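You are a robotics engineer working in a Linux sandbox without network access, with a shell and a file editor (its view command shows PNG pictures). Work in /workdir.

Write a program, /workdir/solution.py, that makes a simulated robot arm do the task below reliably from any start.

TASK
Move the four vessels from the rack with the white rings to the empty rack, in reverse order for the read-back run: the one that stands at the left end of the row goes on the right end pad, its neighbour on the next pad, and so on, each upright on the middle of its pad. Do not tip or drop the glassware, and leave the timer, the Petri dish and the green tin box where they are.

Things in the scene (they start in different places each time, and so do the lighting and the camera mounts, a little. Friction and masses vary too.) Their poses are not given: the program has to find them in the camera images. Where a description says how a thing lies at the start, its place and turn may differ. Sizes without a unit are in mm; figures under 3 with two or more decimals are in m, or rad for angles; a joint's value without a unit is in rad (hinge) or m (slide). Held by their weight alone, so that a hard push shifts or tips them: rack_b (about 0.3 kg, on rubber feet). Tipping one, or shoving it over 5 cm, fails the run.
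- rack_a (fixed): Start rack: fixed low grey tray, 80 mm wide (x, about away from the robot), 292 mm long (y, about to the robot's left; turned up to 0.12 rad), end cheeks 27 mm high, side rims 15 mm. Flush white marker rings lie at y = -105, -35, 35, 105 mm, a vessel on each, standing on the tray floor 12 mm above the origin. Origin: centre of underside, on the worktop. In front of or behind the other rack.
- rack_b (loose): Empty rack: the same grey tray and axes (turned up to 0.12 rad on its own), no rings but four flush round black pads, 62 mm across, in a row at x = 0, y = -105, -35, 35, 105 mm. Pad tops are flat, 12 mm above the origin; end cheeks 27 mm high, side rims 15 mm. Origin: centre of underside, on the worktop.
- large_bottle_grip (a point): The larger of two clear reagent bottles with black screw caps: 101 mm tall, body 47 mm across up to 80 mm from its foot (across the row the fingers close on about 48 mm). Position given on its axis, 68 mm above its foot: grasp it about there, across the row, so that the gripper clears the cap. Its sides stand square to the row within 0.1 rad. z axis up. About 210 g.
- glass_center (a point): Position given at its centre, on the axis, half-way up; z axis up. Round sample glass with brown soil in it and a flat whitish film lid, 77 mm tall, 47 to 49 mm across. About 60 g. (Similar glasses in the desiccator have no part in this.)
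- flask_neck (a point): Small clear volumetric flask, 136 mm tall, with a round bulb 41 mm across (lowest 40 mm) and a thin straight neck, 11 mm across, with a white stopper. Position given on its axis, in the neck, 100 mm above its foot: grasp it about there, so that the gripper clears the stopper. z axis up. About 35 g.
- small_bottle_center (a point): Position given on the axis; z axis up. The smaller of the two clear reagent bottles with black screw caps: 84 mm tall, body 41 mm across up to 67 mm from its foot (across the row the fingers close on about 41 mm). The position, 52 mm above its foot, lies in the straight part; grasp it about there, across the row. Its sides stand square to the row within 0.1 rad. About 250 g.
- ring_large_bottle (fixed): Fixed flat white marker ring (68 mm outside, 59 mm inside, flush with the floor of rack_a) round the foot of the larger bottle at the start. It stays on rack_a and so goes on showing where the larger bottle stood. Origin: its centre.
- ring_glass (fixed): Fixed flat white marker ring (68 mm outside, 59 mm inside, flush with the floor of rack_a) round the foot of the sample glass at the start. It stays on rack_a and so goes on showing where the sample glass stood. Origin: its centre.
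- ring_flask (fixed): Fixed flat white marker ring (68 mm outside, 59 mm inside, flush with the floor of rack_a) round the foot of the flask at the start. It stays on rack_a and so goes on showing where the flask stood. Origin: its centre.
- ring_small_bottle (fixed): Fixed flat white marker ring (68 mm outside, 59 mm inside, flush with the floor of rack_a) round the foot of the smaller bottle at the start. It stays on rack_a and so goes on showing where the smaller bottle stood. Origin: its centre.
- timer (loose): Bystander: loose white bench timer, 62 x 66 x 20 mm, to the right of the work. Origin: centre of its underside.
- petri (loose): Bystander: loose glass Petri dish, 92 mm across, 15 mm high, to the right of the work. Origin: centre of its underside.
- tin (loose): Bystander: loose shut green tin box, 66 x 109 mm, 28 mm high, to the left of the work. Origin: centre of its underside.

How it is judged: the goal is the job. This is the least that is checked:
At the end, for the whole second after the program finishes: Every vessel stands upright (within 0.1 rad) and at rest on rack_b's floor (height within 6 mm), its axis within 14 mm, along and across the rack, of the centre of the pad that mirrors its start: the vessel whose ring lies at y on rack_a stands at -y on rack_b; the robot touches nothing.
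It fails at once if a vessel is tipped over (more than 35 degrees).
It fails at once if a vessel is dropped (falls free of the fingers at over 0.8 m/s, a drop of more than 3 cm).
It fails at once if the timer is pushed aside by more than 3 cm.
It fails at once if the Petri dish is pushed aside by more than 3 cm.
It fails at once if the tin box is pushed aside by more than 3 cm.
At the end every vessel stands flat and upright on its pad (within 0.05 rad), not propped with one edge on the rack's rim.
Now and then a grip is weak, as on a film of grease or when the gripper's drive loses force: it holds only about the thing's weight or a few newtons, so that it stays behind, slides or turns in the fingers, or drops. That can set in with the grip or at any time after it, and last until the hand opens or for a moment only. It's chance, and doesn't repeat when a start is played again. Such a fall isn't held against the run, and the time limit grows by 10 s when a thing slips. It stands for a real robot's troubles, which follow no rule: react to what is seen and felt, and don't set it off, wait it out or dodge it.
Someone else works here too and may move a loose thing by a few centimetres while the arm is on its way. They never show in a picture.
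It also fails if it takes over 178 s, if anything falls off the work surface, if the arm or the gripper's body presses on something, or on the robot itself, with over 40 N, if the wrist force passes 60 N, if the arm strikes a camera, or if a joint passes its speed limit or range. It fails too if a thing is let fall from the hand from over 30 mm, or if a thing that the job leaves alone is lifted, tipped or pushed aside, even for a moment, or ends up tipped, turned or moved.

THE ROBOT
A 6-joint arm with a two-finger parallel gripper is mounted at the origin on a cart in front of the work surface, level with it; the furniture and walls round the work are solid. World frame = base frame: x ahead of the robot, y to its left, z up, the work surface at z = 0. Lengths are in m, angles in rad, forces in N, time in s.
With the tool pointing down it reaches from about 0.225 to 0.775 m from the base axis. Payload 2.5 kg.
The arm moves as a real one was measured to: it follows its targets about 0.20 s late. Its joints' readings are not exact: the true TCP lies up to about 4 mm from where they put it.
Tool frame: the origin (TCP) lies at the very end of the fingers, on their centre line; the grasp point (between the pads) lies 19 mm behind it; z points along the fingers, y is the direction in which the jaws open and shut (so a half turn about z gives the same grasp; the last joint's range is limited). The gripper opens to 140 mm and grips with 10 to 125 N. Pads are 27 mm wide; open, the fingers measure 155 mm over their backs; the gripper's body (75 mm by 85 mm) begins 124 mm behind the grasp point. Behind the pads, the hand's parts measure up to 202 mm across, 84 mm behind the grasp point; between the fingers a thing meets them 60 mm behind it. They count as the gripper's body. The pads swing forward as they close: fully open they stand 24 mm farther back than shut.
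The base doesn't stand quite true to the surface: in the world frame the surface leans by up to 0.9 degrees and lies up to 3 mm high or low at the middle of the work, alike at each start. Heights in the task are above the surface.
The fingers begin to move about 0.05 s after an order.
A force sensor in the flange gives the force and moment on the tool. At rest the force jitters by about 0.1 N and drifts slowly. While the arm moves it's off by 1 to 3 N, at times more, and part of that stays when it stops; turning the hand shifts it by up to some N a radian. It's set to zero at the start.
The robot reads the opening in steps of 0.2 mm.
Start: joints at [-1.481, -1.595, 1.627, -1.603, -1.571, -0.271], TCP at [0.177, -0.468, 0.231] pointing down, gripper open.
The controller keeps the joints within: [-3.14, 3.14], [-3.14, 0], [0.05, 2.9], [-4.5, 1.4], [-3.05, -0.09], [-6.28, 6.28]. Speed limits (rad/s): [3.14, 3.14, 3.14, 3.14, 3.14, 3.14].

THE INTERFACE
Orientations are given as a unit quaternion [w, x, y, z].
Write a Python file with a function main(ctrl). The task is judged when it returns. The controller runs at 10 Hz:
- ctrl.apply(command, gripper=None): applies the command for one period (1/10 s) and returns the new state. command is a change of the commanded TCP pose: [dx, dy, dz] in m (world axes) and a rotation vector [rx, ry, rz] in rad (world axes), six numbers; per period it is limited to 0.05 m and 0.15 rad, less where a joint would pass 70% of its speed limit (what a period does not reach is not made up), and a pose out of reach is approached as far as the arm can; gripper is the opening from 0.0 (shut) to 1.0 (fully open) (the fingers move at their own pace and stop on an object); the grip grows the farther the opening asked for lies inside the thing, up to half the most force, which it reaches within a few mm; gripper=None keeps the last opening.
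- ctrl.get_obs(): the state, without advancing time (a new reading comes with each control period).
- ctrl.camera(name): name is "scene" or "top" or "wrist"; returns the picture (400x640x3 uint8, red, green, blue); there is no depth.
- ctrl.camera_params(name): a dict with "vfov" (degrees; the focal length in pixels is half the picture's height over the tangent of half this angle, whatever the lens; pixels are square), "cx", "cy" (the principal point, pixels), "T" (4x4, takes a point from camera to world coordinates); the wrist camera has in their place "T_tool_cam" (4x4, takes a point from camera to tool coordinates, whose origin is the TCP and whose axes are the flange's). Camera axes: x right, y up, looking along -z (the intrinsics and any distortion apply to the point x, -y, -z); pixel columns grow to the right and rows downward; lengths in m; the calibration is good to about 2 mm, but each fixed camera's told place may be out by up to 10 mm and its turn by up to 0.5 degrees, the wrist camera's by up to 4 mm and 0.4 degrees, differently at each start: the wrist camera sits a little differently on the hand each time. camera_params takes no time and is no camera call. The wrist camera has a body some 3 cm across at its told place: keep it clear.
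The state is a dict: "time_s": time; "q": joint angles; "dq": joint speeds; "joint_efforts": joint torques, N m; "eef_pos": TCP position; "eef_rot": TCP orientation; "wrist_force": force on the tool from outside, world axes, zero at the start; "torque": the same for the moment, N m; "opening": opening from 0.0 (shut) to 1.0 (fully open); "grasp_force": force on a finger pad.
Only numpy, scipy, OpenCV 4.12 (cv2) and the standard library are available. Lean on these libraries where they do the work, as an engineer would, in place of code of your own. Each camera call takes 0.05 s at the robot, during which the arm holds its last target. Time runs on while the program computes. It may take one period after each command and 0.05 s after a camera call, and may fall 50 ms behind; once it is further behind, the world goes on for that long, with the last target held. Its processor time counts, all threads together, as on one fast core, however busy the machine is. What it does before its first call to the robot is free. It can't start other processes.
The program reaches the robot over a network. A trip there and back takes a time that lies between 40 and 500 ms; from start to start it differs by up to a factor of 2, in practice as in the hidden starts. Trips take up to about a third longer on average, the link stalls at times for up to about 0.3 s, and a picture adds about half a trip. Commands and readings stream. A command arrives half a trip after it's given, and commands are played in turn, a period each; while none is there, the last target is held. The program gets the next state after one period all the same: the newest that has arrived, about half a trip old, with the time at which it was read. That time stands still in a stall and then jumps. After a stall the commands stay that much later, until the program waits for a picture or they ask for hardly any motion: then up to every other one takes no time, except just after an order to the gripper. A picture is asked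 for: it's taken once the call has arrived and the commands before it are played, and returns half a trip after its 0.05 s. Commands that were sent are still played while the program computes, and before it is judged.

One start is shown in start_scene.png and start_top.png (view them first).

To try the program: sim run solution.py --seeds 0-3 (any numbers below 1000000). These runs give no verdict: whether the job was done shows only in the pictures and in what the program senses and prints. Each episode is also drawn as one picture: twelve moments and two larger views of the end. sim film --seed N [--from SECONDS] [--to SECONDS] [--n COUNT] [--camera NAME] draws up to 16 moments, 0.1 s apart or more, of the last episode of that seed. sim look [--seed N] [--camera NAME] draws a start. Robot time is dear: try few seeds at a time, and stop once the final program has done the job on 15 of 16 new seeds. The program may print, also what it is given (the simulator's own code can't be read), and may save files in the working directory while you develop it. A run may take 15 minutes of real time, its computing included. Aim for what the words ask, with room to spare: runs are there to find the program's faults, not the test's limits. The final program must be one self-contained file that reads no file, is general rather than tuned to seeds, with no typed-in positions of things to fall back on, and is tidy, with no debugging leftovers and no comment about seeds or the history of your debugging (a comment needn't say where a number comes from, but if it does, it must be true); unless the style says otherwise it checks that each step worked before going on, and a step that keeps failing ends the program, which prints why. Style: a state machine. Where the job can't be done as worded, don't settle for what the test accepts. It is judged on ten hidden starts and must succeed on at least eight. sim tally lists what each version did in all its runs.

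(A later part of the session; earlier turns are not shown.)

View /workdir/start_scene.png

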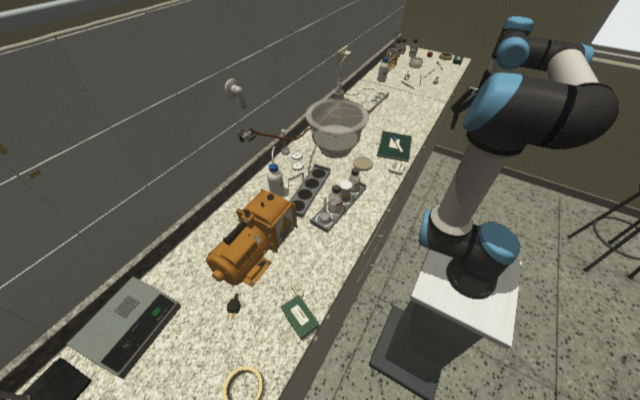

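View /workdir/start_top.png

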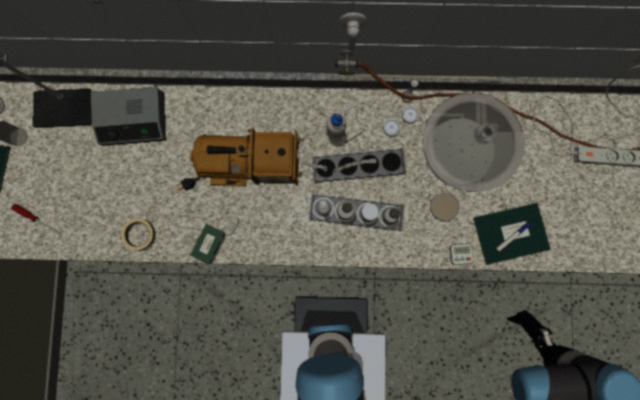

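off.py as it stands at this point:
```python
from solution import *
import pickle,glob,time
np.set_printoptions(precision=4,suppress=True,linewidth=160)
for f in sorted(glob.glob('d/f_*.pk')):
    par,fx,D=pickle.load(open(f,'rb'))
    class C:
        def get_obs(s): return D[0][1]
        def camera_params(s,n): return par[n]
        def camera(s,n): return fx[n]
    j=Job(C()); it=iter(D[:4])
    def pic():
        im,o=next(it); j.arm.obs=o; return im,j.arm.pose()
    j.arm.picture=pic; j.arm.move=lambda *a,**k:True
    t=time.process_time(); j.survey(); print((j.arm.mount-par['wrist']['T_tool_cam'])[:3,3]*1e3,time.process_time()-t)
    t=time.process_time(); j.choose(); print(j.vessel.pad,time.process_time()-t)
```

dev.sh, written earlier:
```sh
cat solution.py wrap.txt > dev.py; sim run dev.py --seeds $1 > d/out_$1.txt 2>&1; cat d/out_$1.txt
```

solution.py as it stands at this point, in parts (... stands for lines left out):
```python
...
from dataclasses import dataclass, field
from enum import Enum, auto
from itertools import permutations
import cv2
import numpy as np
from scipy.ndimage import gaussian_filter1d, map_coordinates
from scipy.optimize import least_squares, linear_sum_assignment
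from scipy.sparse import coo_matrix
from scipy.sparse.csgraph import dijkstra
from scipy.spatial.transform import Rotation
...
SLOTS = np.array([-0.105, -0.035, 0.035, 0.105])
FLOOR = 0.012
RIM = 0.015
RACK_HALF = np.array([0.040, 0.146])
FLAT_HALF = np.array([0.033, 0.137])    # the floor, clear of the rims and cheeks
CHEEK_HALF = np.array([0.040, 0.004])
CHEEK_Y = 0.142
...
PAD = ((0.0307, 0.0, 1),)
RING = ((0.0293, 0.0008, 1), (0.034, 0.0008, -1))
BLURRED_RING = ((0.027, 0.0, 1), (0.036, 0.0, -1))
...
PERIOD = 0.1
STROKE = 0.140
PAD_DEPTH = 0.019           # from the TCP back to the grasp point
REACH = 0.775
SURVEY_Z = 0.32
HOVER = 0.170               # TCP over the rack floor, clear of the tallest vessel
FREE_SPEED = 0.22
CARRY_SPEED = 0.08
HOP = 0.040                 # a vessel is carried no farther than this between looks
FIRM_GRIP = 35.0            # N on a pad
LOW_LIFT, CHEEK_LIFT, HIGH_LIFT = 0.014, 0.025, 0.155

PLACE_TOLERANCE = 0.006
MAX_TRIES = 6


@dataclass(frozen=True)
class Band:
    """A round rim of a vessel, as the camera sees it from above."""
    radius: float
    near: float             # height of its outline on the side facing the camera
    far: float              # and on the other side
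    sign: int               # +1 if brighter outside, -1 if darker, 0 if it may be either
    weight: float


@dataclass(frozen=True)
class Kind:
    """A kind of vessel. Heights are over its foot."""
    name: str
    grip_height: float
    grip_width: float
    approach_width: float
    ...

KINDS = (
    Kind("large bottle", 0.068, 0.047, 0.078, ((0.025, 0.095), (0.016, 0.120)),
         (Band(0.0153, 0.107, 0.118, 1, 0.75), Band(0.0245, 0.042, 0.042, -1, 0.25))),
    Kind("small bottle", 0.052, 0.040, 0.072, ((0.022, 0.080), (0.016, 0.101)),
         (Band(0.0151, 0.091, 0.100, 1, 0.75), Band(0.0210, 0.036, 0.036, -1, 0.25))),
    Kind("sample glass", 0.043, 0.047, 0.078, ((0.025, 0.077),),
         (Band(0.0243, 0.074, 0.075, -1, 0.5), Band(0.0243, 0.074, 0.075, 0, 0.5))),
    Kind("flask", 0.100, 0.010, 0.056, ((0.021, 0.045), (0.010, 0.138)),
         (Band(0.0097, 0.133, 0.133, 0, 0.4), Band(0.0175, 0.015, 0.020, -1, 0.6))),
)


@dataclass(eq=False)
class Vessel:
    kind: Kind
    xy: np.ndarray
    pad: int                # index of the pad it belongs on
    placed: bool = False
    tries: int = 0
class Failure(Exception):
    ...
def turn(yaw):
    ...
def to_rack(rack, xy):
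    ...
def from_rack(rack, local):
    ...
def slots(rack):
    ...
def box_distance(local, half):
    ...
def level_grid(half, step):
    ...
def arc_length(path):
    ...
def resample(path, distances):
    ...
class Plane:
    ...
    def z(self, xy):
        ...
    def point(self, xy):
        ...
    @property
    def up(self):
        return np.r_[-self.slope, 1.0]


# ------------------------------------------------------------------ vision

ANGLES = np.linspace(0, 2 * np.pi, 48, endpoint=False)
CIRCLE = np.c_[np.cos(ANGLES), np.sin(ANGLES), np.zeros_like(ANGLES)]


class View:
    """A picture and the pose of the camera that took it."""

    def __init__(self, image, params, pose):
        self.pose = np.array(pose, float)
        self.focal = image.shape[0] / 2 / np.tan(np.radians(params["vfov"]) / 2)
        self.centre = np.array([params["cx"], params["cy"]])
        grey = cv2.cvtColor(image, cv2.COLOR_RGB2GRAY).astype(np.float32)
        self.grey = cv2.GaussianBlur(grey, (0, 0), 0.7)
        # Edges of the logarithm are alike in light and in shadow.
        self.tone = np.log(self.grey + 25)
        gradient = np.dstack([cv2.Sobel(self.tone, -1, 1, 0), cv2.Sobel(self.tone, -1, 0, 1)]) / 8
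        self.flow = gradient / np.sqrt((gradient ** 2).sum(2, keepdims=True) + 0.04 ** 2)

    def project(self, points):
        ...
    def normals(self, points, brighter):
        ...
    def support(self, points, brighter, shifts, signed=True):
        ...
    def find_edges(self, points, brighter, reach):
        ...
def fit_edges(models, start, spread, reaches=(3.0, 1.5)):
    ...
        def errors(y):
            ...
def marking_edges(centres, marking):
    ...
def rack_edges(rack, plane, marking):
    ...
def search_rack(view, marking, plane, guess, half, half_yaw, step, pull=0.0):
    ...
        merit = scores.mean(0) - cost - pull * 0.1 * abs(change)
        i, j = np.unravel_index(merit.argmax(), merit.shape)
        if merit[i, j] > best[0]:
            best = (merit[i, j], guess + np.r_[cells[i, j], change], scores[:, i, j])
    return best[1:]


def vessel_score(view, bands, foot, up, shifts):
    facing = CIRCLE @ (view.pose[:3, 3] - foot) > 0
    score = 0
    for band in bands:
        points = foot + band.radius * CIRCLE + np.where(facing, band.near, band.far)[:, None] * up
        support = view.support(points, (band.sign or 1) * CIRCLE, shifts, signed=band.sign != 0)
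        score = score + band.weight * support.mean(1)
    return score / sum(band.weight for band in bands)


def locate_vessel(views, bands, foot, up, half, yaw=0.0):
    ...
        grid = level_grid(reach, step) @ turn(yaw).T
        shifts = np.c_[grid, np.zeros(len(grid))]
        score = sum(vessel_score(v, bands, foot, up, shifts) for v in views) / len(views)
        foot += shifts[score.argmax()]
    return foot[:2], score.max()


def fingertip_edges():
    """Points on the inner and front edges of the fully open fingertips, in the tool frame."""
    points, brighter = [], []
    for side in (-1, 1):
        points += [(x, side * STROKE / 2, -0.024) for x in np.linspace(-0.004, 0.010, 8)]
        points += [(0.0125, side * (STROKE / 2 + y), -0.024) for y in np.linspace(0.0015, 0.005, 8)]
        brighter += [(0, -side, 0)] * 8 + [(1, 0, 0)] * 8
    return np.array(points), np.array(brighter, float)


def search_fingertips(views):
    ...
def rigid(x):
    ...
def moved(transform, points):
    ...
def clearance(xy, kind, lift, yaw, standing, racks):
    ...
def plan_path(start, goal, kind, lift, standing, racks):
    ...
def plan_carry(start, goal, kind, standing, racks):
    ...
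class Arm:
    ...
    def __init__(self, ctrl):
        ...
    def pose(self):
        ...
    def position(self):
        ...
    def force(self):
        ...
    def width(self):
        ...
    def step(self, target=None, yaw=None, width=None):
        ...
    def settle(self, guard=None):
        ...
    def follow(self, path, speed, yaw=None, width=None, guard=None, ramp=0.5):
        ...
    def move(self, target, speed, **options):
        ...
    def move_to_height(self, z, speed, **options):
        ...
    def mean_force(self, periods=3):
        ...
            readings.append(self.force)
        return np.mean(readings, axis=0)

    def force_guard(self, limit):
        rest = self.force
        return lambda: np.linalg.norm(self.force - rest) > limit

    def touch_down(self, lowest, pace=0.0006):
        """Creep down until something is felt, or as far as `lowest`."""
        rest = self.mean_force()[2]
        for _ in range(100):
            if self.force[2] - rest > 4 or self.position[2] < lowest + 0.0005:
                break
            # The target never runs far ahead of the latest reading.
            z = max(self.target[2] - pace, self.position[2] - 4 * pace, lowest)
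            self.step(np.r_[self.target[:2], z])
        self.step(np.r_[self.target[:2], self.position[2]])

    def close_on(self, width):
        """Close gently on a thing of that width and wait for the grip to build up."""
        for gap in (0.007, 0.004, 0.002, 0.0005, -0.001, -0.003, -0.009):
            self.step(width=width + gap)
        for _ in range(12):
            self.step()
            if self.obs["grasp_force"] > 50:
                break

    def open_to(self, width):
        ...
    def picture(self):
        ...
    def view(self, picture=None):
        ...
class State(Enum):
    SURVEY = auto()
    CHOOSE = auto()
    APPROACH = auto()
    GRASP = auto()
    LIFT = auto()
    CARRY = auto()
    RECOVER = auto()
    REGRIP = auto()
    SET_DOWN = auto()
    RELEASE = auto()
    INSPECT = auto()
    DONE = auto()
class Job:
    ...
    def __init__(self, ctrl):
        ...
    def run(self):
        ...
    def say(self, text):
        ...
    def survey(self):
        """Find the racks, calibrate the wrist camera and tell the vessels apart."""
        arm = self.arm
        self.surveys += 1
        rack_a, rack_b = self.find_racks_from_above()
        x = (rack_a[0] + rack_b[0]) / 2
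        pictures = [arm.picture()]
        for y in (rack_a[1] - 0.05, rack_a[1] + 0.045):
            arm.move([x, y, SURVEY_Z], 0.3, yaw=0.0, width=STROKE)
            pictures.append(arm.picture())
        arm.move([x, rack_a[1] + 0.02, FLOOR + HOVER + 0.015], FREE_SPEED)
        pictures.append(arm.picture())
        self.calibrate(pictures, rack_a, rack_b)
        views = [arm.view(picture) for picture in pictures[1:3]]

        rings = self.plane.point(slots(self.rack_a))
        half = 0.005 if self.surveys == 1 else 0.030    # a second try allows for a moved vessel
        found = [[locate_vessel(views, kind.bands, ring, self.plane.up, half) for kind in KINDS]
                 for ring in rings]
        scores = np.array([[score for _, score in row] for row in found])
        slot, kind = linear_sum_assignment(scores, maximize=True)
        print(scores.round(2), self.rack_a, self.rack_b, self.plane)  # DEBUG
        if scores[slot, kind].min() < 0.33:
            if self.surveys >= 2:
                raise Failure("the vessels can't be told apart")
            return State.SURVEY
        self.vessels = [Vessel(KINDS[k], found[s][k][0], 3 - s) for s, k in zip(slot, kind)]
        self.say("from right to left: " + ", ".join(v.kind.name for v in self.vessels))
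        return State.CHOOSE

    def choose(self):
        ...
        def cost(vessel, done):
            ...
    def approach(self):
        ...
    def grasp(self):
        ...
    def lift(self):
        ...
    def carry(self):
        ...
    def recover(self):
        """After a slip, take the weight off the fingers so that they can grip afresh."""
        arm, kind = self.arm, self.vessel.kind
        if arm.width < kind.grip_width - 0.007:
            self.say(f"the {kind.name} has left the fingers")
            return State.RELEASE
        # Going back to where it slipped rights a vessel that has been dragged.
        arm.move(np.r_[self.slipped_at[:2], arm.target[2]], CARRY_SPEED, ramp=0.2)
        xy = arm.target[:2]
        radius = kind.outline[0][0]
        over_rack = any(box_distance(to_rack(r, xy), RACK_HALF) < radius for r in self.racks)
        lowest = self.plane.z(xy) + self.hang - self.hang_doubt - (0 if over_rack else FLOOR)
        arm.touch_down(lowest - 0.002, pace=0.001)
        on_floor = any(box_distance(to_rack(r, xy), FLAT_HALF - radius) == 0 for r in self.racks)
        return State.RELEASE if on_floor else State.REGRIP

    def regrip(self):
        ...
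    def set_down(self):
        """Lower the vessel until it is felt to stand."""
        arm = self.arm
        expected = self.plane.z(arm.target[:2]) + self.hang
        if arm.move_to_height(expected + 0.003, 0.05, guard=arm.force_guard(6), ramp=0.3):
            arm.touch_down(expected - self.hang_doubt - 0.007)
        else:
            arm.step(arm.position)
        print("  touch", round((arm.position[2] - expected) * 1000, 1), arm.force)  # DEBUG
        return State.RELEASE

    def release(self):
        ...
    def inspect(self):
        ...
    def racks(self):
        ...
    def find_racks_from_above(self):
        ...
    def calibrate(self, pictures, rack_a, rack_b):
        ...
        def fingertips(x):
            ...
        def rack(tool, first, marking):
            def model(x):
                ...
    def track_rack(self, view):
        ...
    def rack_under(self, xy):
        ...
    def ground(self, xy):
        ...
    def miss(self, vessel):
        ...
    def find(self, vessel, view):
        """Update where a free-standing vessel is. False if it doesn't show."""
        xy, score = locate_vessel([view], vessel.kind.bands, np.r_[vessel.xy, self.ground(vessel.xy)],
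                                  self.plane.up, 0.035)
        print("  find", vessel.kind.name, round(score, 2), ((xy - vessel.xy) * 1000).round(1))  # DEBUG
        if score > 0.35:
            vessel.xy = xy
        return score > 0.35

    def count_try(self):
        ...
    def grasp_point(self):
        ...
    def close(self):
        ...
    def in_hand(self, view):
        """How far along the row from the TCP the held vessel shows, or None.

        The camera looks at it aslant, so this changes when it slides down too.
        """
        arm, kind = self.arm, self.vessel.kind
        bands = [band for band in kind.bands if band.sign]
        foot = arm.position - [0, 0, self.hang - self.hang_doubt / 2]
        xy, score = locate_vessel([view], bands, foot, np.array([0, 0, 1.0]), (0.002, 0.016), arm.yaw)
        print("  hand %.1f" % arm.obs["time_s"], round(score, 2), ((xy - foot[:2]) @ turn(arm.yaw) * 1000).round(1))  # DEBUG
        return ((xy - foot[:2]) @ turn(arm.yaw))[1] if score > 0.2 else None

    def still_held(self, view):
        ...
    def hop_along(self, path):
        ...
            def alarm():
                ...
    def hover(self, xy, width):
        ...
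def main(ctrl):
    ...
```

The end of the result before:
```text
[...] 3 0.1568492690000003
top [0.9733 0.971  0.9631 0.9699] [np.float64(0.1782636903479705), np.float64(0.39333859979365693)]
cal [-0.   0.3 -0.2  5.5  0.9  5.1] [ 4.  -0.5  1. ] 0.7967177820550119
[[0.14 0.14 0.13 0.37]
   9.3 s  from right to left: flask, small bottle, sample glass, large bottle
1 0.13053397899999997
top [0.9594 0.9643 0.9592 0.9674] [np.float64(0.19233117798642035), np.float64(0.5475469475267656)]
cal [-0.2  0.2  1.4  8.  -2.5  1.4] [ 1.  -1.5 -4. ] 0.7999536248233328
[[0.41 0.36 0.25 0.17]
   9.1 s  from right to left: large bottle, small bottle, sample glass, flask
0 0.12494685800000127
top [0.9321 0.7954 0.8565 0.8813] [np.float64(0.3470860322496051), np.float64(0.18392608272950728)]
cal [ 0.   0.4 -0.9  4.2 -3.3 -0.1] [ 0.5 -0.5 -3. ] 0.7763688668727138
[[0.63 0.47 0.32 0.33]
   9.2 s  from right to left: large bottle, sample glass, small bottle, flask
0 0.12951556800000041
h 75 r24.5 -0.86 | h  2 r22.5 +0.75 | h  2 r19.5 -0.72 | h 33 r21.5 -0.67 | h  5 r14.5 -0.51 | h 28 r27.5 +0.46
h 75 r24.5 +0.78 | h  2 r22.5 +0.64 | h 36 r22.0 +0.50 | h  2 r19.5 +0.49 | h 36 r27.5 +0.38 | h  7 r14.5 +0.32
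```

```bash
cd /workdir; python3 off.py | grep -o 'height.*'; python3 - <<'E'
s=open('solution.py').read()
s=s.replace("(Band(0.0243, 0.074, 0.075, -1, 0.5), Band(0.0243, 0.074, 0.075, 0, 0.5))),","""(Band(0.0244, 0.075, 0.075, -1, 0.3), Band(0.0244, 0.075, 0.075, 0, 0.3),
          Band(0.0215, 0.033, 0.033, -1, 0.2), Band(0.0195, 0.002, 0.002, -1, 0.2))),""")
s=s.replace("+ 0.04 ** 2)","+ SOFT_EDGE ** 2)").replace("ANGLES = np","SOFT_EDGE = 0.04            # edges weaker than this (per pixel) count for less\nANGLES = np")
open('solution.py','w').write(s)
E
cat > ev.py <<'E'
from solution import *
import solution,pickle,re,glob,sys
def pose(o):
    M=np.eye(4);M[:3,:3]=Rotation.from_quat(o['eef_rot'],scalar_first=True).as_matrix();M[:3,3]=o['eef_pos'];return M
K={k.name:k for k in KINDS};runs={}
for f in sorted(glob.glob('d/out_*.txt'),key=__import__('os').path.getmtime):
    for m in re.finditer(r'from right to left: ([^\n]*)\n.*?(/workdir/d/r_\d+.pk)',open(f).read(),re.S): runs[m[2]]=m[1].split(', ')
g=level_grid(.035,.001);sh=np.c_[g,0*g[:,0]]
for soft in map(float,sys.argv[1:]):
  solution.SOFT_EDGE=soft;res={k:[] for k in K}
  for f,names in runs.items():
    d=pickle.load(open(f,'rb'));pl=Plane(*d['plane']);S=np.vstack([slots(d['A']),slots(d['B'])]);nm=names+names[::-1]
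    for st,_,im,o in d['ims']:
        if st not in('APPROACH','GRASP','RELEASE') or o['grasp_force']>1:continue
        dd=np.linalg.norm(S-o['eef_pos'][:2],axis=1);i=dd.argmin()
        if dd[i]>.008:continue
        v=View(im,d['par']['wrist'],pose(o)@d['mount']);sc=vessel_score(v,K[nm[i]].bands,pl.point(S[i]),pl.up,sh)
        near=np.linalg.norm(g,axis=1)<.006;far=np.linalg.norm(g-g[near][sc[near].argmax()],axis=1)>.006
        res[nm[i]].append((sc[near].max(),sc[far].max(),f[-9:-3],round(o['time_s'],1)))
  for k,r in res.items():
    r.sort(key=lambda a:a[0]-a[1]);print(soft,k,len(r),'min true %.2f max false %.2f'%(min(a[0] for a in r),max(a[1] for a in r)),[('%.2f/%.2f'%a[:2],)+a[2:] for a in r[:3]])
E
python3 ev.py 0.04 0.02 0.012
```

```text
height=np.float64(0.014852735392522434), slope=array([ 0.0156, -0.0069]))
height=np.float64(0.01458118157783511), slope=array([ 0.008 , -0.0087]))
height=np.float64(0.014792725337529936), slope=array([ 0.0154, -0.0057]))
height=np.float64(0.014888699139293703), slope=array([ 0.0072, -0.0078]))
height=np.float64(0.015220547868251678), slope=array([ 0.0123, -0.0111]))
0.04 large bottle 6 min true 0.46 max false 0.37 [('0.46/0.37', '139570', 63.4), ('0.64/0.29', '142908', 47.4), ('0.69/0.32', '139570', 43.2)]
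0.04 small bottle 6 min true 0.42 max false 0.33 [('0.42/0.32', '139570', 40.8), ('0.42/0.33', '142908', 52.5), ('0.60/0.24', '142908', 68.0)]
0.04 sample glass 16 min true 0.32 max false 0.42 [('0.33/0.30', '142324', 55.3), ('0.32/0.30', '142324', 31.9), ('0.33/0.30', '142324', 37.7)]
0.04 flask 9 min true 0.68 max false 0.34 [('0.69/0.26', '142908', 29.0), ('0.68/0.24', '139570', 10.8), ('0.76/0.27', '142324', 10.7)]
0.02 large bottle 6 min true 0.48 max false 0.41 [('0.48/0.39', '139570', 63.4), ('0.67/0.36', '142908', 47.4), ('0.77/0.41', '139570', 45.6)]
0.02 small bottle 6 min true 0.44 max false 0.37 [('0.44/0.36', '139570', 40.8), ('0.48/0.37', '142908', 52.5), ('0.63/0.27', '142908', 68.0)]
0.02 sample glass 16 min true 0.39 max false 0.46 [('0.39/0.33', '142324', 31.9), ('0.39/0.33', '142324', 55.3), ('0.39/0.33', '142324', 61.1)]
0.02 flask 9 min true 0.73 max false 0.41 [('0.73/0.32', '142908', 29.0), ('0.78/0.29', '139570', 10.8), ('0.84/0.33', '142324', 8.6)]
0.012 large bottle 6 min true 0.49 max false 0.44 [('0.49/0.40', '139570', 63.4), ('0.68/0.40', '142908', 47.4), ('0.78/0.44', '139570', 45.6)]
0.012 small bottle 6 min true 0.45 max false 0.39 [('0.45/0.39', '139570', 40.8), ('0.50/0.39', '142908', 52.5), ('0.64/0.29', '142908', 68.0)]
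0.012 sample glass 16 min true 0.42 max false 0.49 [('0.42/0.35', '142324', 61.1), ('0.42/0.34', '142324', 55.3), ('0.42/0.34', '142324', 31.9)]
0.012 flask 9 min true 0.73 max false 0.45 [('0.73/0.33', '142908', 29.0), ('0.86/0.38', '142324', 8.6), ('0.82/0.33', '139570', 10.8)]
```

```bash
cd /workdir; python3 - <<'E'
s=open('solution.py').read()
def rep(a,b):
    global s
    assert s.count(a)==1,(s.count(a),a)
    s=s.replace(a,b)
def between(a,b,new):
    global s
    i=s.index(a); j=s.index(b,i); s=s[:i]+new+s[j:]
between("@dataclass(frozen=True)\nclass Band","@dataclass(eq=False)",'''NEAR, FAR = 1, -1


@dataclass(frozen=True)
class Arc:
    """Half of a round rim of a vessel, as the camera sees it from above."""
    side: int               # NEAR faces the camera
    radius: float
    height: float
    sign: int               # +1 if brighter outside, -1 if darker, 0 if it may be either
    weight: float


@dataclass(frozen=True)
class Kind:
    """A kind of vessel. Heights are over its foot."""
    name: str
    grip_height: float
    grip_width: float
    approach_width: float
    outline: tuple          # stacked cylinders: (radius, height of the top)
    arcs: tuple


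KINDS = (
    Kind("large bottle", 0.068, 0.047, 0.078, ((0.025, 0.095), (0.016, 0.120)), (
        Arc(NEAR, 0.0153, 0.107, 1, 3),     # cap
        Arc(NEAR, 0.0120, 0.113, -1, 2),
        Arc(FAR, 0.0150, 0.118, 0, 2),
        Arc(NEAR, 0.0245, 0.042, -1, 2),    # liquid
        Arc(NEAR, 0.0240, 0.009, -1, 1))),
    Kind("small bottle", 0.052, 0.040, 0.072, ((0.022, 0.080), (0.016, 0.101)), (
        Arc(NEAR, 0.0151, 0.091, 1, 3),     # cap
        Arc(NEAR, 0.0115, 0.096, -1, 2),
        Arc(FAR, 0.0150, 0.100, 0, 2),
        Arc(NEAR, 0.0210, 0.036, -1, 2),    # liquid
        Arc(NEAR, 0.0205, 0.010, -1, 1))),
    Kind("sample glass", 0.043, 0.047, 0.078, ((0.025, 0.077),), (
        Arc(NEAR, 0.0244, 0.075, -1, 4),    # lid
        Arc(FAR, 0.0244, 0.075, 0, 3),
        Arc(NEAR, 0.0215, 0.033, -1, 2),    # soil
        Arc(NEAR, 0.0195, 0.002, -1, 1))),
    Kind("flask", 0.100, 0.010, 0.056, ((0.021, 0.045), (0.010, 0.138)), (
        Arc(NEAR, 0.0097, 0.133, 0, 2),     # stopper
        Arc(FAR, 0.0097, 0.133, 0, 2),
        Arc(NEAR, 0.0175, 0.015, -1, 4),    # bulb
        Arc(FAR, 0.0173, 0.020, -1, 2))),
)


''')
between("def vessel_score","def fingertip_edges",'''def vessel_score(view, arcs, foot, up, shifts):
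    facing = CIRCLE @ (view.pose[:3, 3] - foot)
    score = 0
    for arc in arcs:
        rim = CIRCLE[facing * arc.side > 0]
        support = view.support(foot + arc.radius * rim + arc.height * up,
                               (arc.sign or 1) * rim, shifts, signed=arc.sign != 0)
        score = score + arc.weight * support.mean(1)
    return score / sum(arc.weight for arc in arcs)


def locate_vessel(views, arcs, guess, up, half, yaw=0.0, pull=0.0):
    """The (xy, score) of an upright vessel whose foot is within `half` of a guess.

    `half` may be a pair, for axes turned by `yaw`. `pull` is as for a rack.
    """
    foot = np.array(guess, float)
    for reach, step in ((half, 0.001), (0.001, 0.00025)):
        grid = level_grid(reach, step) @ turn(yaw).T
        shifts = np.c_[grid, np.zeros(len(grid))]
        score = sum(vessel_score(v, arcs, foot, up, shifts) for v in views) / len(views)
        best = np.argmax(score - pull * np.linalg.norm(foot + shifts - guess, axis=1))
        foot += shifts[best]
    return foot[:2], score[best]


''')
rep("bands = [band for band in kind.bands if band.sign]","arcs = [arc for arc in kind.arcs if arc.sign]")
rep("locate_vessel([view], bands, foot","locate_vessel([view], arcs, foot")
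s=s.replace("kind.bands","kind.arcs")
rep("self.plane.up, 0.035)","self.plane.up, 0.035, pull=2.0)")
rep("SOFT_EDGE = 0.04 ","SOFT_EDGE = 0.025")
between("    def touch_down","    def close_on",'''    def touch_down(self, expected, lowest):
        """Go down until something is felt, slowly from just over `expected`, at most to `lowest`."""
        rest = self.mean_force()[2]
        for _ in range(120):
            if self.force[2] - rest > TOUCH_FORCE or self.position[2] < lowest + 0.0005:
                break
            # The target gets no deeper into the slow part than a short lead on the latest reading.
            limit = min(self.position[2] - 0.002, expected + 0.004)
            pace = 0.003 if self.target[2] - 0.003 > expected + 0.004 else 0.0007
            self.step(np.r_[self.target[:2], max(self.target[2] - pace, limit, lowest)])
        self.step(np.r_[self.target[:2], self.position[2]])

''')
rep("FIRM_GRIP = 35.0            # N on a pad\n","FIRM_GRIP = 35.0            # N on a pad\nTOUCH_FORCE = 4.0           # N, more than any vessel weighs\n")
between("        if arm.move_to_height(expected + 0.003",'        print("  touch"','''        if arm.target[2] > expected + 2 * CHEEK_LIFT:
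            arm.move_to_height(expected + LOW_LIFT, CARRY_SPEED, guard=arm.force_guard(6))
        arm.touch_down(expected, expected - self.hang_doubt - 0.007)
''')
rep("arm.touch_down(lowest - 0.002, pace=0.001)","arm.touch_down(arm.target[2], lowest - 0.002)")
open('solution.py','w').write(s)
w=open('wrap.txt').read()
E
sed -i 's/\.bands/.arcs/' ev.py; python3 ev.py 0.025; python3 off.py | grep -A4 '^\[\['|cut -c1-40; bash dev.sh 3-6 | grep -v -E '^ +(hand|find|[0-9.]+ [A-Z_]+$)'
```

```text
0.025 large bottle 6 min true 0.72 max false 0.42 [('0.75/0.39', '142908', 34.1), ('0.72/0.28', '139570', 45.6), ('0.79/0.35', '139570', 43.2)]
0.025 small bottle 6 min true 0.71 max false 0.36 [('0.77/0.36', '142908', 52.5), ('0.71/0.23', '139570', 27.5), ('0.82/0.31', '139570', 25.0)]
0.025 sample glass 16 min true 0.67 max false 0.57 [('0.69/0.43', '142908', 81.4), ('0.70/0.43', '142908', 73.6), ('0.67/0.38', '139570', 69.0)]
0.025 flask 9 min true 0.73 max false 0.40 [('0.73/0.32', '142908', 29.0), ('0.74/0.28', '139570', 10.8), ('0.83/0.32', '142324', 8.6)]
[[0.19 0.22 0.26 0.79]
 [0.94 0.66 0.63 0.44]
 [0.34 0.92 0.5  0.44]
 [0.11 0.16 0.53 0.31]] [0.436  0.0016 0
   8.5 s  from right to left: flask, lar
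--
[[0.14 0.16 0.43 0.2 ]
 [0.26 0.67 0.48 0.39]
 [0.92 0.67 0.66 0.44]
 [0.23 0.27 0.33 0.79]] [ 0.5795 -0.0974
   8.7 s  from right to left: sample gla
--
[[0.12 0.12 0.16 0.41]
 [0.25 0.56 0.4  0.33]
 [0.13 0.27 0.79 0.38]
 [0.93 0.66 0.57 0.43]] [ 0.5978 -0.1069
   9.3 s  from right to left: flask, sma
--
[[0.46 0.34 0.31 0.23]
 [0.29 0.93 0.51 0.46]
 [0.15 0.27 0.67 0.37]
 [0.21 0.2  0.29 0.72]] [ 0.5891 -0.0613
   9.1 s  from right to left: large bott
--
[[0.8  0.58 0.51 0.4 ]
 [0.17 0.3  0.78 0.34]
 [0.25 0.94 0.49 0.38]
 [0.23 0.26 0.25 0.71]] [ 0.4546 -0.0158
   9.2 s  from right to left: large bott
seed 3: ran (94.17 s, 1.88 s of it while the program computed)
  peaks (forces smoothed over 0.04 s; joint_speed as a share of its limit): {'wrist_N': 22.15, 'joint_speed': 0.27}; upsets: ['rack_b was moved 25 mm at 6.7 s']
  printed:
    top [0.9725 0.9754 0.9741 0.9784] [np.float64(0.2214870575771273), np.float64(0.5777347149638625)]
    cal [-0.1 -0.3  0.4  7.6 -5.5 -0.7] [ 1. -1. -3.] 0.9909173488878193
    [[0.86 0.71 0.52 0.38]
     [0.36 0.9  0.41 0.34]
     [0.07 0.21 0.65 0.29]
     [0.13 0.22 0.07 0.75]] [ 0.5891 -0.0626  0.0228] [ 0.416  -0.0459 -0.0803] Plane(origin=array([ 0.5057, -0.0745]), height=np.float64(0.015144578146373691), slope=array([ 0.0081, -0.0097]))
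       8.0 s  from right to left: large bottle, small bottle, sample glass, flask
      rack [0.47 0.97 0.96 0.97] [-0.1  0.3  0.1]
      closed 8.4 61 [ 0.1535 -0.1007  1.9752]
      rack [0.19 0.93 0.95 0.96] [-0.2 -0.1 -0.9]
      15.9 s  the flask has slipped
      rack [0.45 0.97 0.96 0.97] [0.1 0.  0.7]
      rack [0.45 0.97 0.96 0.97] [ 0.1 -0.  -0.1]
      closed 8.4 61 [ 0.2463 -0.109   2.3393]
      rack [0.19 0.93 0.95 0.93] [-0.1 -0.1 -0.1]
      28.5 s  the flask has slipped
      rack [0.44 0.97 0.97 0.98] [ 0.1 -0.   0.3]
      rack [0.44 0.97 0.97 0.97] [ 0.  -0.   0.4]
      closed 8.4 61 [ 0.0086 -0.2379  2.8309]
      rack [0.19 0.94 0.94 0.93] [-0.1 -0.  -1. ]
      carry 0.014 0.29681620835309463
      45.1 s  the flask has slipped
      closed 8.6 61 [-0.0005 -0.3762  1.7946]
      rack [0.77 0.95 0.95 0.62] [0.4 0.1 1.1]
      carry 0.014 0.17267961177453167
      59.5 s  the flask has slipped
      rack [0.67 0.81 0.78 0.49] [-0.  -0.5  0.4]
      rack [0.66 0.82 0.8  0.53] [ 0.1 -0.   0. ]
      closed 8.4 61 [-0.1411 -0.375   3.917 ]
      rack [0.69 0.29 0.34 0.32] [-0.   0.  -0.7]
      carry 0.014 0.020210371270226835
      78.3 s  the flask has slipped
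      rack [0.6  0.77 0.73 0.52] [-0.  -0.1  1.2]
      rack [0.61 0.77 0.74 0.39] [ 0.  -0.  -0.1]
      closed 9.8 3 [ 0.3758 -0.6101  0.394 ]
      90.2 s  poor grip on the flask: 10 mm, 3 N
      rack [0.59 0.75 0.72 0.47] [-0.1 -0.  -0. ]
    Stopped: the flask was not placed in 6 tries
    /workdir/d/r_142324.pk
seed 4: ran (85.98 s, 2.48 s of it while the program computed)
  peaks (forces smoothed over 0.04 s; joint_speed as a share of its limit): {'wrist_N': 15.51, 'joint_speed': 0.27}
  printed:
    top [0.9847 0.9773 0.9804 0.9849] [np.float64(0.409208316192054), np.float64(0.19211797726301283)]
    cal [-0.1 -0.2  1.1  5.  -6.7 -2. ] [ 1.5 -1.   1. ] 0.9887799599884708
    [[0.24 0.29 0.37 0.72]
     [0.9  0.63 0.59 0.38]
     [0.38 0.93 0.47 0.47]
     [0.1  0.16 0.56 0.27]] [0.4357 0.0008 0.1011] [ 0.5953 -0.07   -0.0903] Plane(origin=array([ 0.5052, -0.032 ]), height=np.float64(0.015115369419784506), slope=array([ 0.0101, -0.0123]))
       7.6 s  from right to left: flask, large bottle, small bottle, sample glass
      rack [0.   0.   0.9  0.96] [ 0.2  0.9 -0.6]
      closed 45.6 61 [-0.6149  1.2811  5.0796]
      rack [0.   0.   0.36 0.91] [-0.4  0.1 -4.6]
      carry 0.014 0.3924719890371581
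      rack [0.39 0.17 0.2  0.  ] [-0.6 -1.9  6. ]
      touch 0.4 [-2.0732  3.0283  8.1608]
      rack [0.51 0.78 0.98 0.47] [ 0.1 -0.2  0. ]
      29.5 s  sample glass placed, 1.6 mm off centre
      rack [0.63 0.96 0.87 0.27] [0.3 0.7 0.2]
      closed 8.4 61 [-0.6611  1.4338  3.9009]
      rack [0.65 0.96 0.97 0.43] [-0.   0.2 -0.3]
      carry 0.014 0.2356243082907726
      rack [0.   0.76 0.92 0.72] [ 0.4  0.2 -1. ]
      touch 0.8 [-2.298   2.3298 10.5742]
      rack [0.23 0.97 0.97 0.83] [ 0.  -0.1 -0.5]
      46.6 s  flask placed, 0.4 mm off centre
      rack [0.7  0.98 0.98 0.51] [-0.1  0.1  1.2]
      closed 46.6 59 [-2.1617  1.0732  8.9263]
      rack [0.4  0.91 0.94 0.54] [ 0.   0.3 -0.7]
      carry 0.014 0.16080541829115635
      rack [ 0.54  0.89  0.18 -0.05] [ 0.  -0.6 -0.6]
      touch 1.0 [-3.2802  2.2864  9.1751]
      rack [0.49 0.97 0.39 0.73] [-0.1 -0.2  0.5]
      62.8 s  large bottle placed, 2.1 mm off centre
      rack [0.   0.91 0.48 0.7 ] [0.3 1.  0.6]
      closed 39.8 59 [-1.9626  0.7144  8.3247]
      rack [0.   0.37 0.49 0.74] [-0.1  0.3 -1.4]
      carry 0.014 0.2498619963582232
      rack [0.18 0.4  0.01 0.19] [-0.4 -1.3  1.1]
      touch 0.7 [-3.3992  2.9744 10.682 ]
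      rack [0.23 0.67 0.48 0.31] [ 0.  -0.2 -0.5]
      81.3 s  small bottle placed, 1.9 mm off centre
      rack [0.49 0.91 0.37 0.94] [0.4 0.2 1.3]
      final flask 0.0006722492635819156
      final large bottle 0.0011554999630356661
      final small bottle 0.0005811327585673004
      final sample glass 0.0015723835860151612
      84.4 s  all four vessels stand on their pads
    /workdir/d/r_139059.pk
seed 5: ran (99.68 s, 2.24 s of it while the program computed)
  peaks (forces smoothed over 0.04 s; joint_speed as a share of its limit): {'wrist_N': 29.24, 'joint_speed': 0.27}
  printed:
    top [0.9827 0.982  0.9721 0.9809] [np.float64(0.2010346873637666), np.float64(0.42474180360309344)]
    cal [-0.3 -0.2  1.9  3.9 -3.2  5.4] [ 4. -0. -1.] 0.9909723728576119
    [[0.17 0.17 0.25 0.73]
     [0.3  0.9  0.49 0.42]
     [0.13 0.22 0.67 0.38]
     [0.88 0.63 0.4  0.34]] [ 0.598  -0.1089 -0.0445] [ 0.4257  0.0075 -0.1058] Plane(origin=array([ 0.5087, -0.0505]), height=np.float64(0.014102345830623383), slope=array([ 0.0202, -0.0058]))
       8.0 s  from right to left: flask, small bottle, sample glass, large bottle
      rack [0.94 0.97 0.67 0.13] [-0.3 -0.3 -3.5]
      closed 46.0 61 [ 1.0545 -0.0892  3.0691]
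      rack [0.86 0.91 0.95 0.26] [-0.6  0.5 -0.3]
      carry 0.014 0.18975439436262714
      rack [0.91 0.37 0.2  0.28] [1.6 0.2 6. ]
      touch 2.0 [-0.7682  0.6325 10.311 ]
      rack [0.97 0.52 0.83 0.98] [ 0.1  0.  -0.7]
      27.4 s  sample glass placed, 2.5 mm off centre
      rack [0.95 0.7  0.94 0.59] [-1.1 -0.7 -3.7]
      closed 46.8 59 [-0.0403  0.103   6.4705]
      rack [0.85 0.7  0.97 0.97] [-0.3  0.2 -0.1]
      carry 0.014 0.22914529308971737
      rack unseen [0.15 0.33 0.12 0.02] [ 12. -14.   0.]
      touch 3.1 [-2.8908  3.0671 17.6174]
      rack [0.45 0.5  0.65 0.44] [1.1 0.3 4.9]
      46.6 s  large bottle placed, 0.8 mm off centre
      rack [0.49 0.56 0.04 0.25] [-1.2 -0.5 -4.3]
      closed 39.2 60 [0.2936 0.4121 5.3356]
      rack [0.38 0.61 0.21 0.  ] [-0.5  0.7  0.5]
      carry 0.014 0.2931646078557879
      rack [0.42 0.26 0.49 0.18] [ 2.2 -0.   0.9]
      touch 1.2 [-3.3788  1.0005 17.3156]
      rack [0.5  0.23 0.6  0.91] [-0.   0.2  1.6]
      68.8 s  small bottle placed, 1.8 mm off centre
      rack [ 0.39  0.25 -0.02  0.05] [-2.  -0.7 -2.6]
      closed 8.4 61 [1.4136 0.0464 2.327 ]
      rack [0.41 0.37 0.01 0.  ] [-0.3  0.5  0.2]
      carry 0.014 0.4039657073860347
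      rack [0.   0.54 0.66 0.74] [2.4 0.3 2.3]
      touch 0.2 [0.1567 0.1171 9.0048]
      rack [0.03 0.5  0.85 0.82] [0.  0.  0.8]
      94.6 s  flask placed, 1.9 mm off centre
      rack [0.47 0.1  0.84 0.93] [-0.2 -0.   0.2]
      final flask 0.0019373547847579397
      final small bottle 0.002475562247677521
      final sample glass 0.001504993279671898
      final large bottle 0.0012061638009325958
      98.0 s  all four vessels stand on their pads
    /workdir/d/r_142164.pk
seed 6: ran (142.62 s, 2.98 s of it while the program computed)
  peaks (forces smoothed over 0.04 s; joint_speed as a share of its limit): {'wrist_N': 16.01, 'joint_speed': 0.27}
  printed:
    top [0.9563 0.8173 0.8844 0.9028] [np.float64(0.38450721193264237), np.float64(0.20921397281461684)]
    cal [-0.  -0.1  0.2  5.5 -5.9  0.7] [ 0.5 -0.  -4. ] 0.9605590133036874
    [[0.93 0.7  0.65 0.43]
     [0.16 0.27 0.73 0.35]
     [0.44 0.94 0.51 0.49]
     [0.22 0.23 0.12 0.68]] [ 0.4541 -0.0171 -0.0264] [ 0.6644 -0.0498 -0.0358] Plane(origin=array([ 0.5557, -0.038 ]), height=np.float64(0.015479836795853831), slope=array([ 0.0104, -0.0109]))
       8.2 s  from right to left: large bottle, sample glass, small bottle, flask
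      rack [0.   0.67 0.92 0.95] [ 0.3  1.  -0.3]
      closed 8.4 61 [ 1.0624 -1.2775  3.3222]
      rack [0.   0.37 0.94 0.96] [-0.1 -0.  -1.4]
      carry 0.014 0.37481912146804613
      24.6 s  the flask has slipped
      rack [0.95 0.81 0.46 0.91] [-0.6 -1.5  1.9]
      rack [0.98 0.83 0.47 0.9 ] [-0.   0.   0.2]
      closed 8.4 61 [ 1.0962 -0.8654  2.0114]
      rack [0.96 0.85 0.31 0.18] [ 0.  -0.1 -0.4]
      38.0 s  the flask has slipped
      rack [0.98 0.82 0.44 0.89] [0.  0.  0.1]
      rack [0.98 0.82 0.45 0.89] [-0.  -0.   0.2]
      closed 8.4 61 [ 1.365  -1.0528  2.3458]
      rack [0.96 0.85 0.34 0.13] [-0.  -0.1  0.1]
      51.2 s  the flask has slipped
      rack [0.96 0.81 0.43 0.86] [-0.   0.1  0.1]
      rack [0.96 0.81 0.43 0.85] [ 0.   0.  -0.2]
      closed 8.4 61 [ 1.3215 -0.5452  2.3685]
      rack [0.96 0.84 0.36 0.09] [-0.  -0.  -0.4]
      carry 0.014 0.09940826543655268
      rack [0.74 0.28 0.52 0.13] [-0.4 -0.1  0. ]
      touch 0.2 [ 0.22   -0.7889  7.9727]
      rack [0.86 0.83 0.71 0.47] [-0.1 -0.1  1. ]
      73.0 s  flask placed, 0.8 mm off centre
      rack [0.67 0.96 0.43 0.04] [0.5 0.9 0.2]
      closed 45.4 62 [ 0.7368 -1.1288  6.4745]
      rack [ 0.65  0.95  0.56 -0.02] [ 0.   0.2 -0.9]
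      carry 0.014 0.32158749529685393
      rack [0.   0.61 0.88 0.2 ] [ 0.4 -0.5 -0.2]
      touch 0.9 [-0.7314 -1.0503  8.0336]
      rack [0.2  0.88 0.98 0.47] [-0.  -0.1 -0.4]
      95.9 s  large bottle placed, 1.9 mm off centre
      rack [0.7  0.96 0.97 0.26] [0.  0.7 0.9]
      closed 45.6 61 [ 0.6947 -0.8352  4.6063]
      rack [0.33 0.48 0.66 0.45] [-0.2  0.3 -0.3]
      carry 0.014 0.22294774384387092
      rack unseen [0.19 0.16 0.11 0.04] [0. 0. 0.]
      touch 0.7 [ 0.3234 -0.5944  6.5661]
      rack [0.81 0.64 0.3  0.39] [-0.1 -1.  -0.5]
     116.4 s  sample glass placed, 2.4 mm off centre
      rack [0.54 0.93 0.78 0.48] [0.4 1.  0.7]
      closed 39.6 59 [ 0.1351 -0.5407  7.4051]
      rack [0.07 0.4  0.57 0.61] [-0.2  0.2 -0.4]
      carry 0.014 0.248091354007742
      rack [ 0.55  0.48 -0.01  0.01] [-0.6 -1.4  0.3]
      touch 0.9 [-0.4383 -0.6359  6.0896]
      rack [ 0.97  0.66  0.49 -0.02] [ 0.2 -0.1 -0.6]
     137.6 s  small bottle placed, 1.1 mm off centre
      rack [0.81 0.64 0.42 0.57] [ 0.5  0.3 -0.3]
      final large bottle 0.0015367825824962875
      final sample glass 0.0020941703994093947
      final small bottle 0.000888027309140226
      final flask 0.0004629263157548646
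     141.0 s  all four vessels stand on their pads
    /workdir/d/r_142563.pk
seed 3 drawn, picture: /workdir/pics/film_17_3.png
seed 4 drawn, picture: /workdir/pics/film_17_4.png
seed 5 drawn, picture: /workdir/pics/film_17_5.png
seed 6 drawn, picture: /workdir/pics/film_17_6.png
4 run
```

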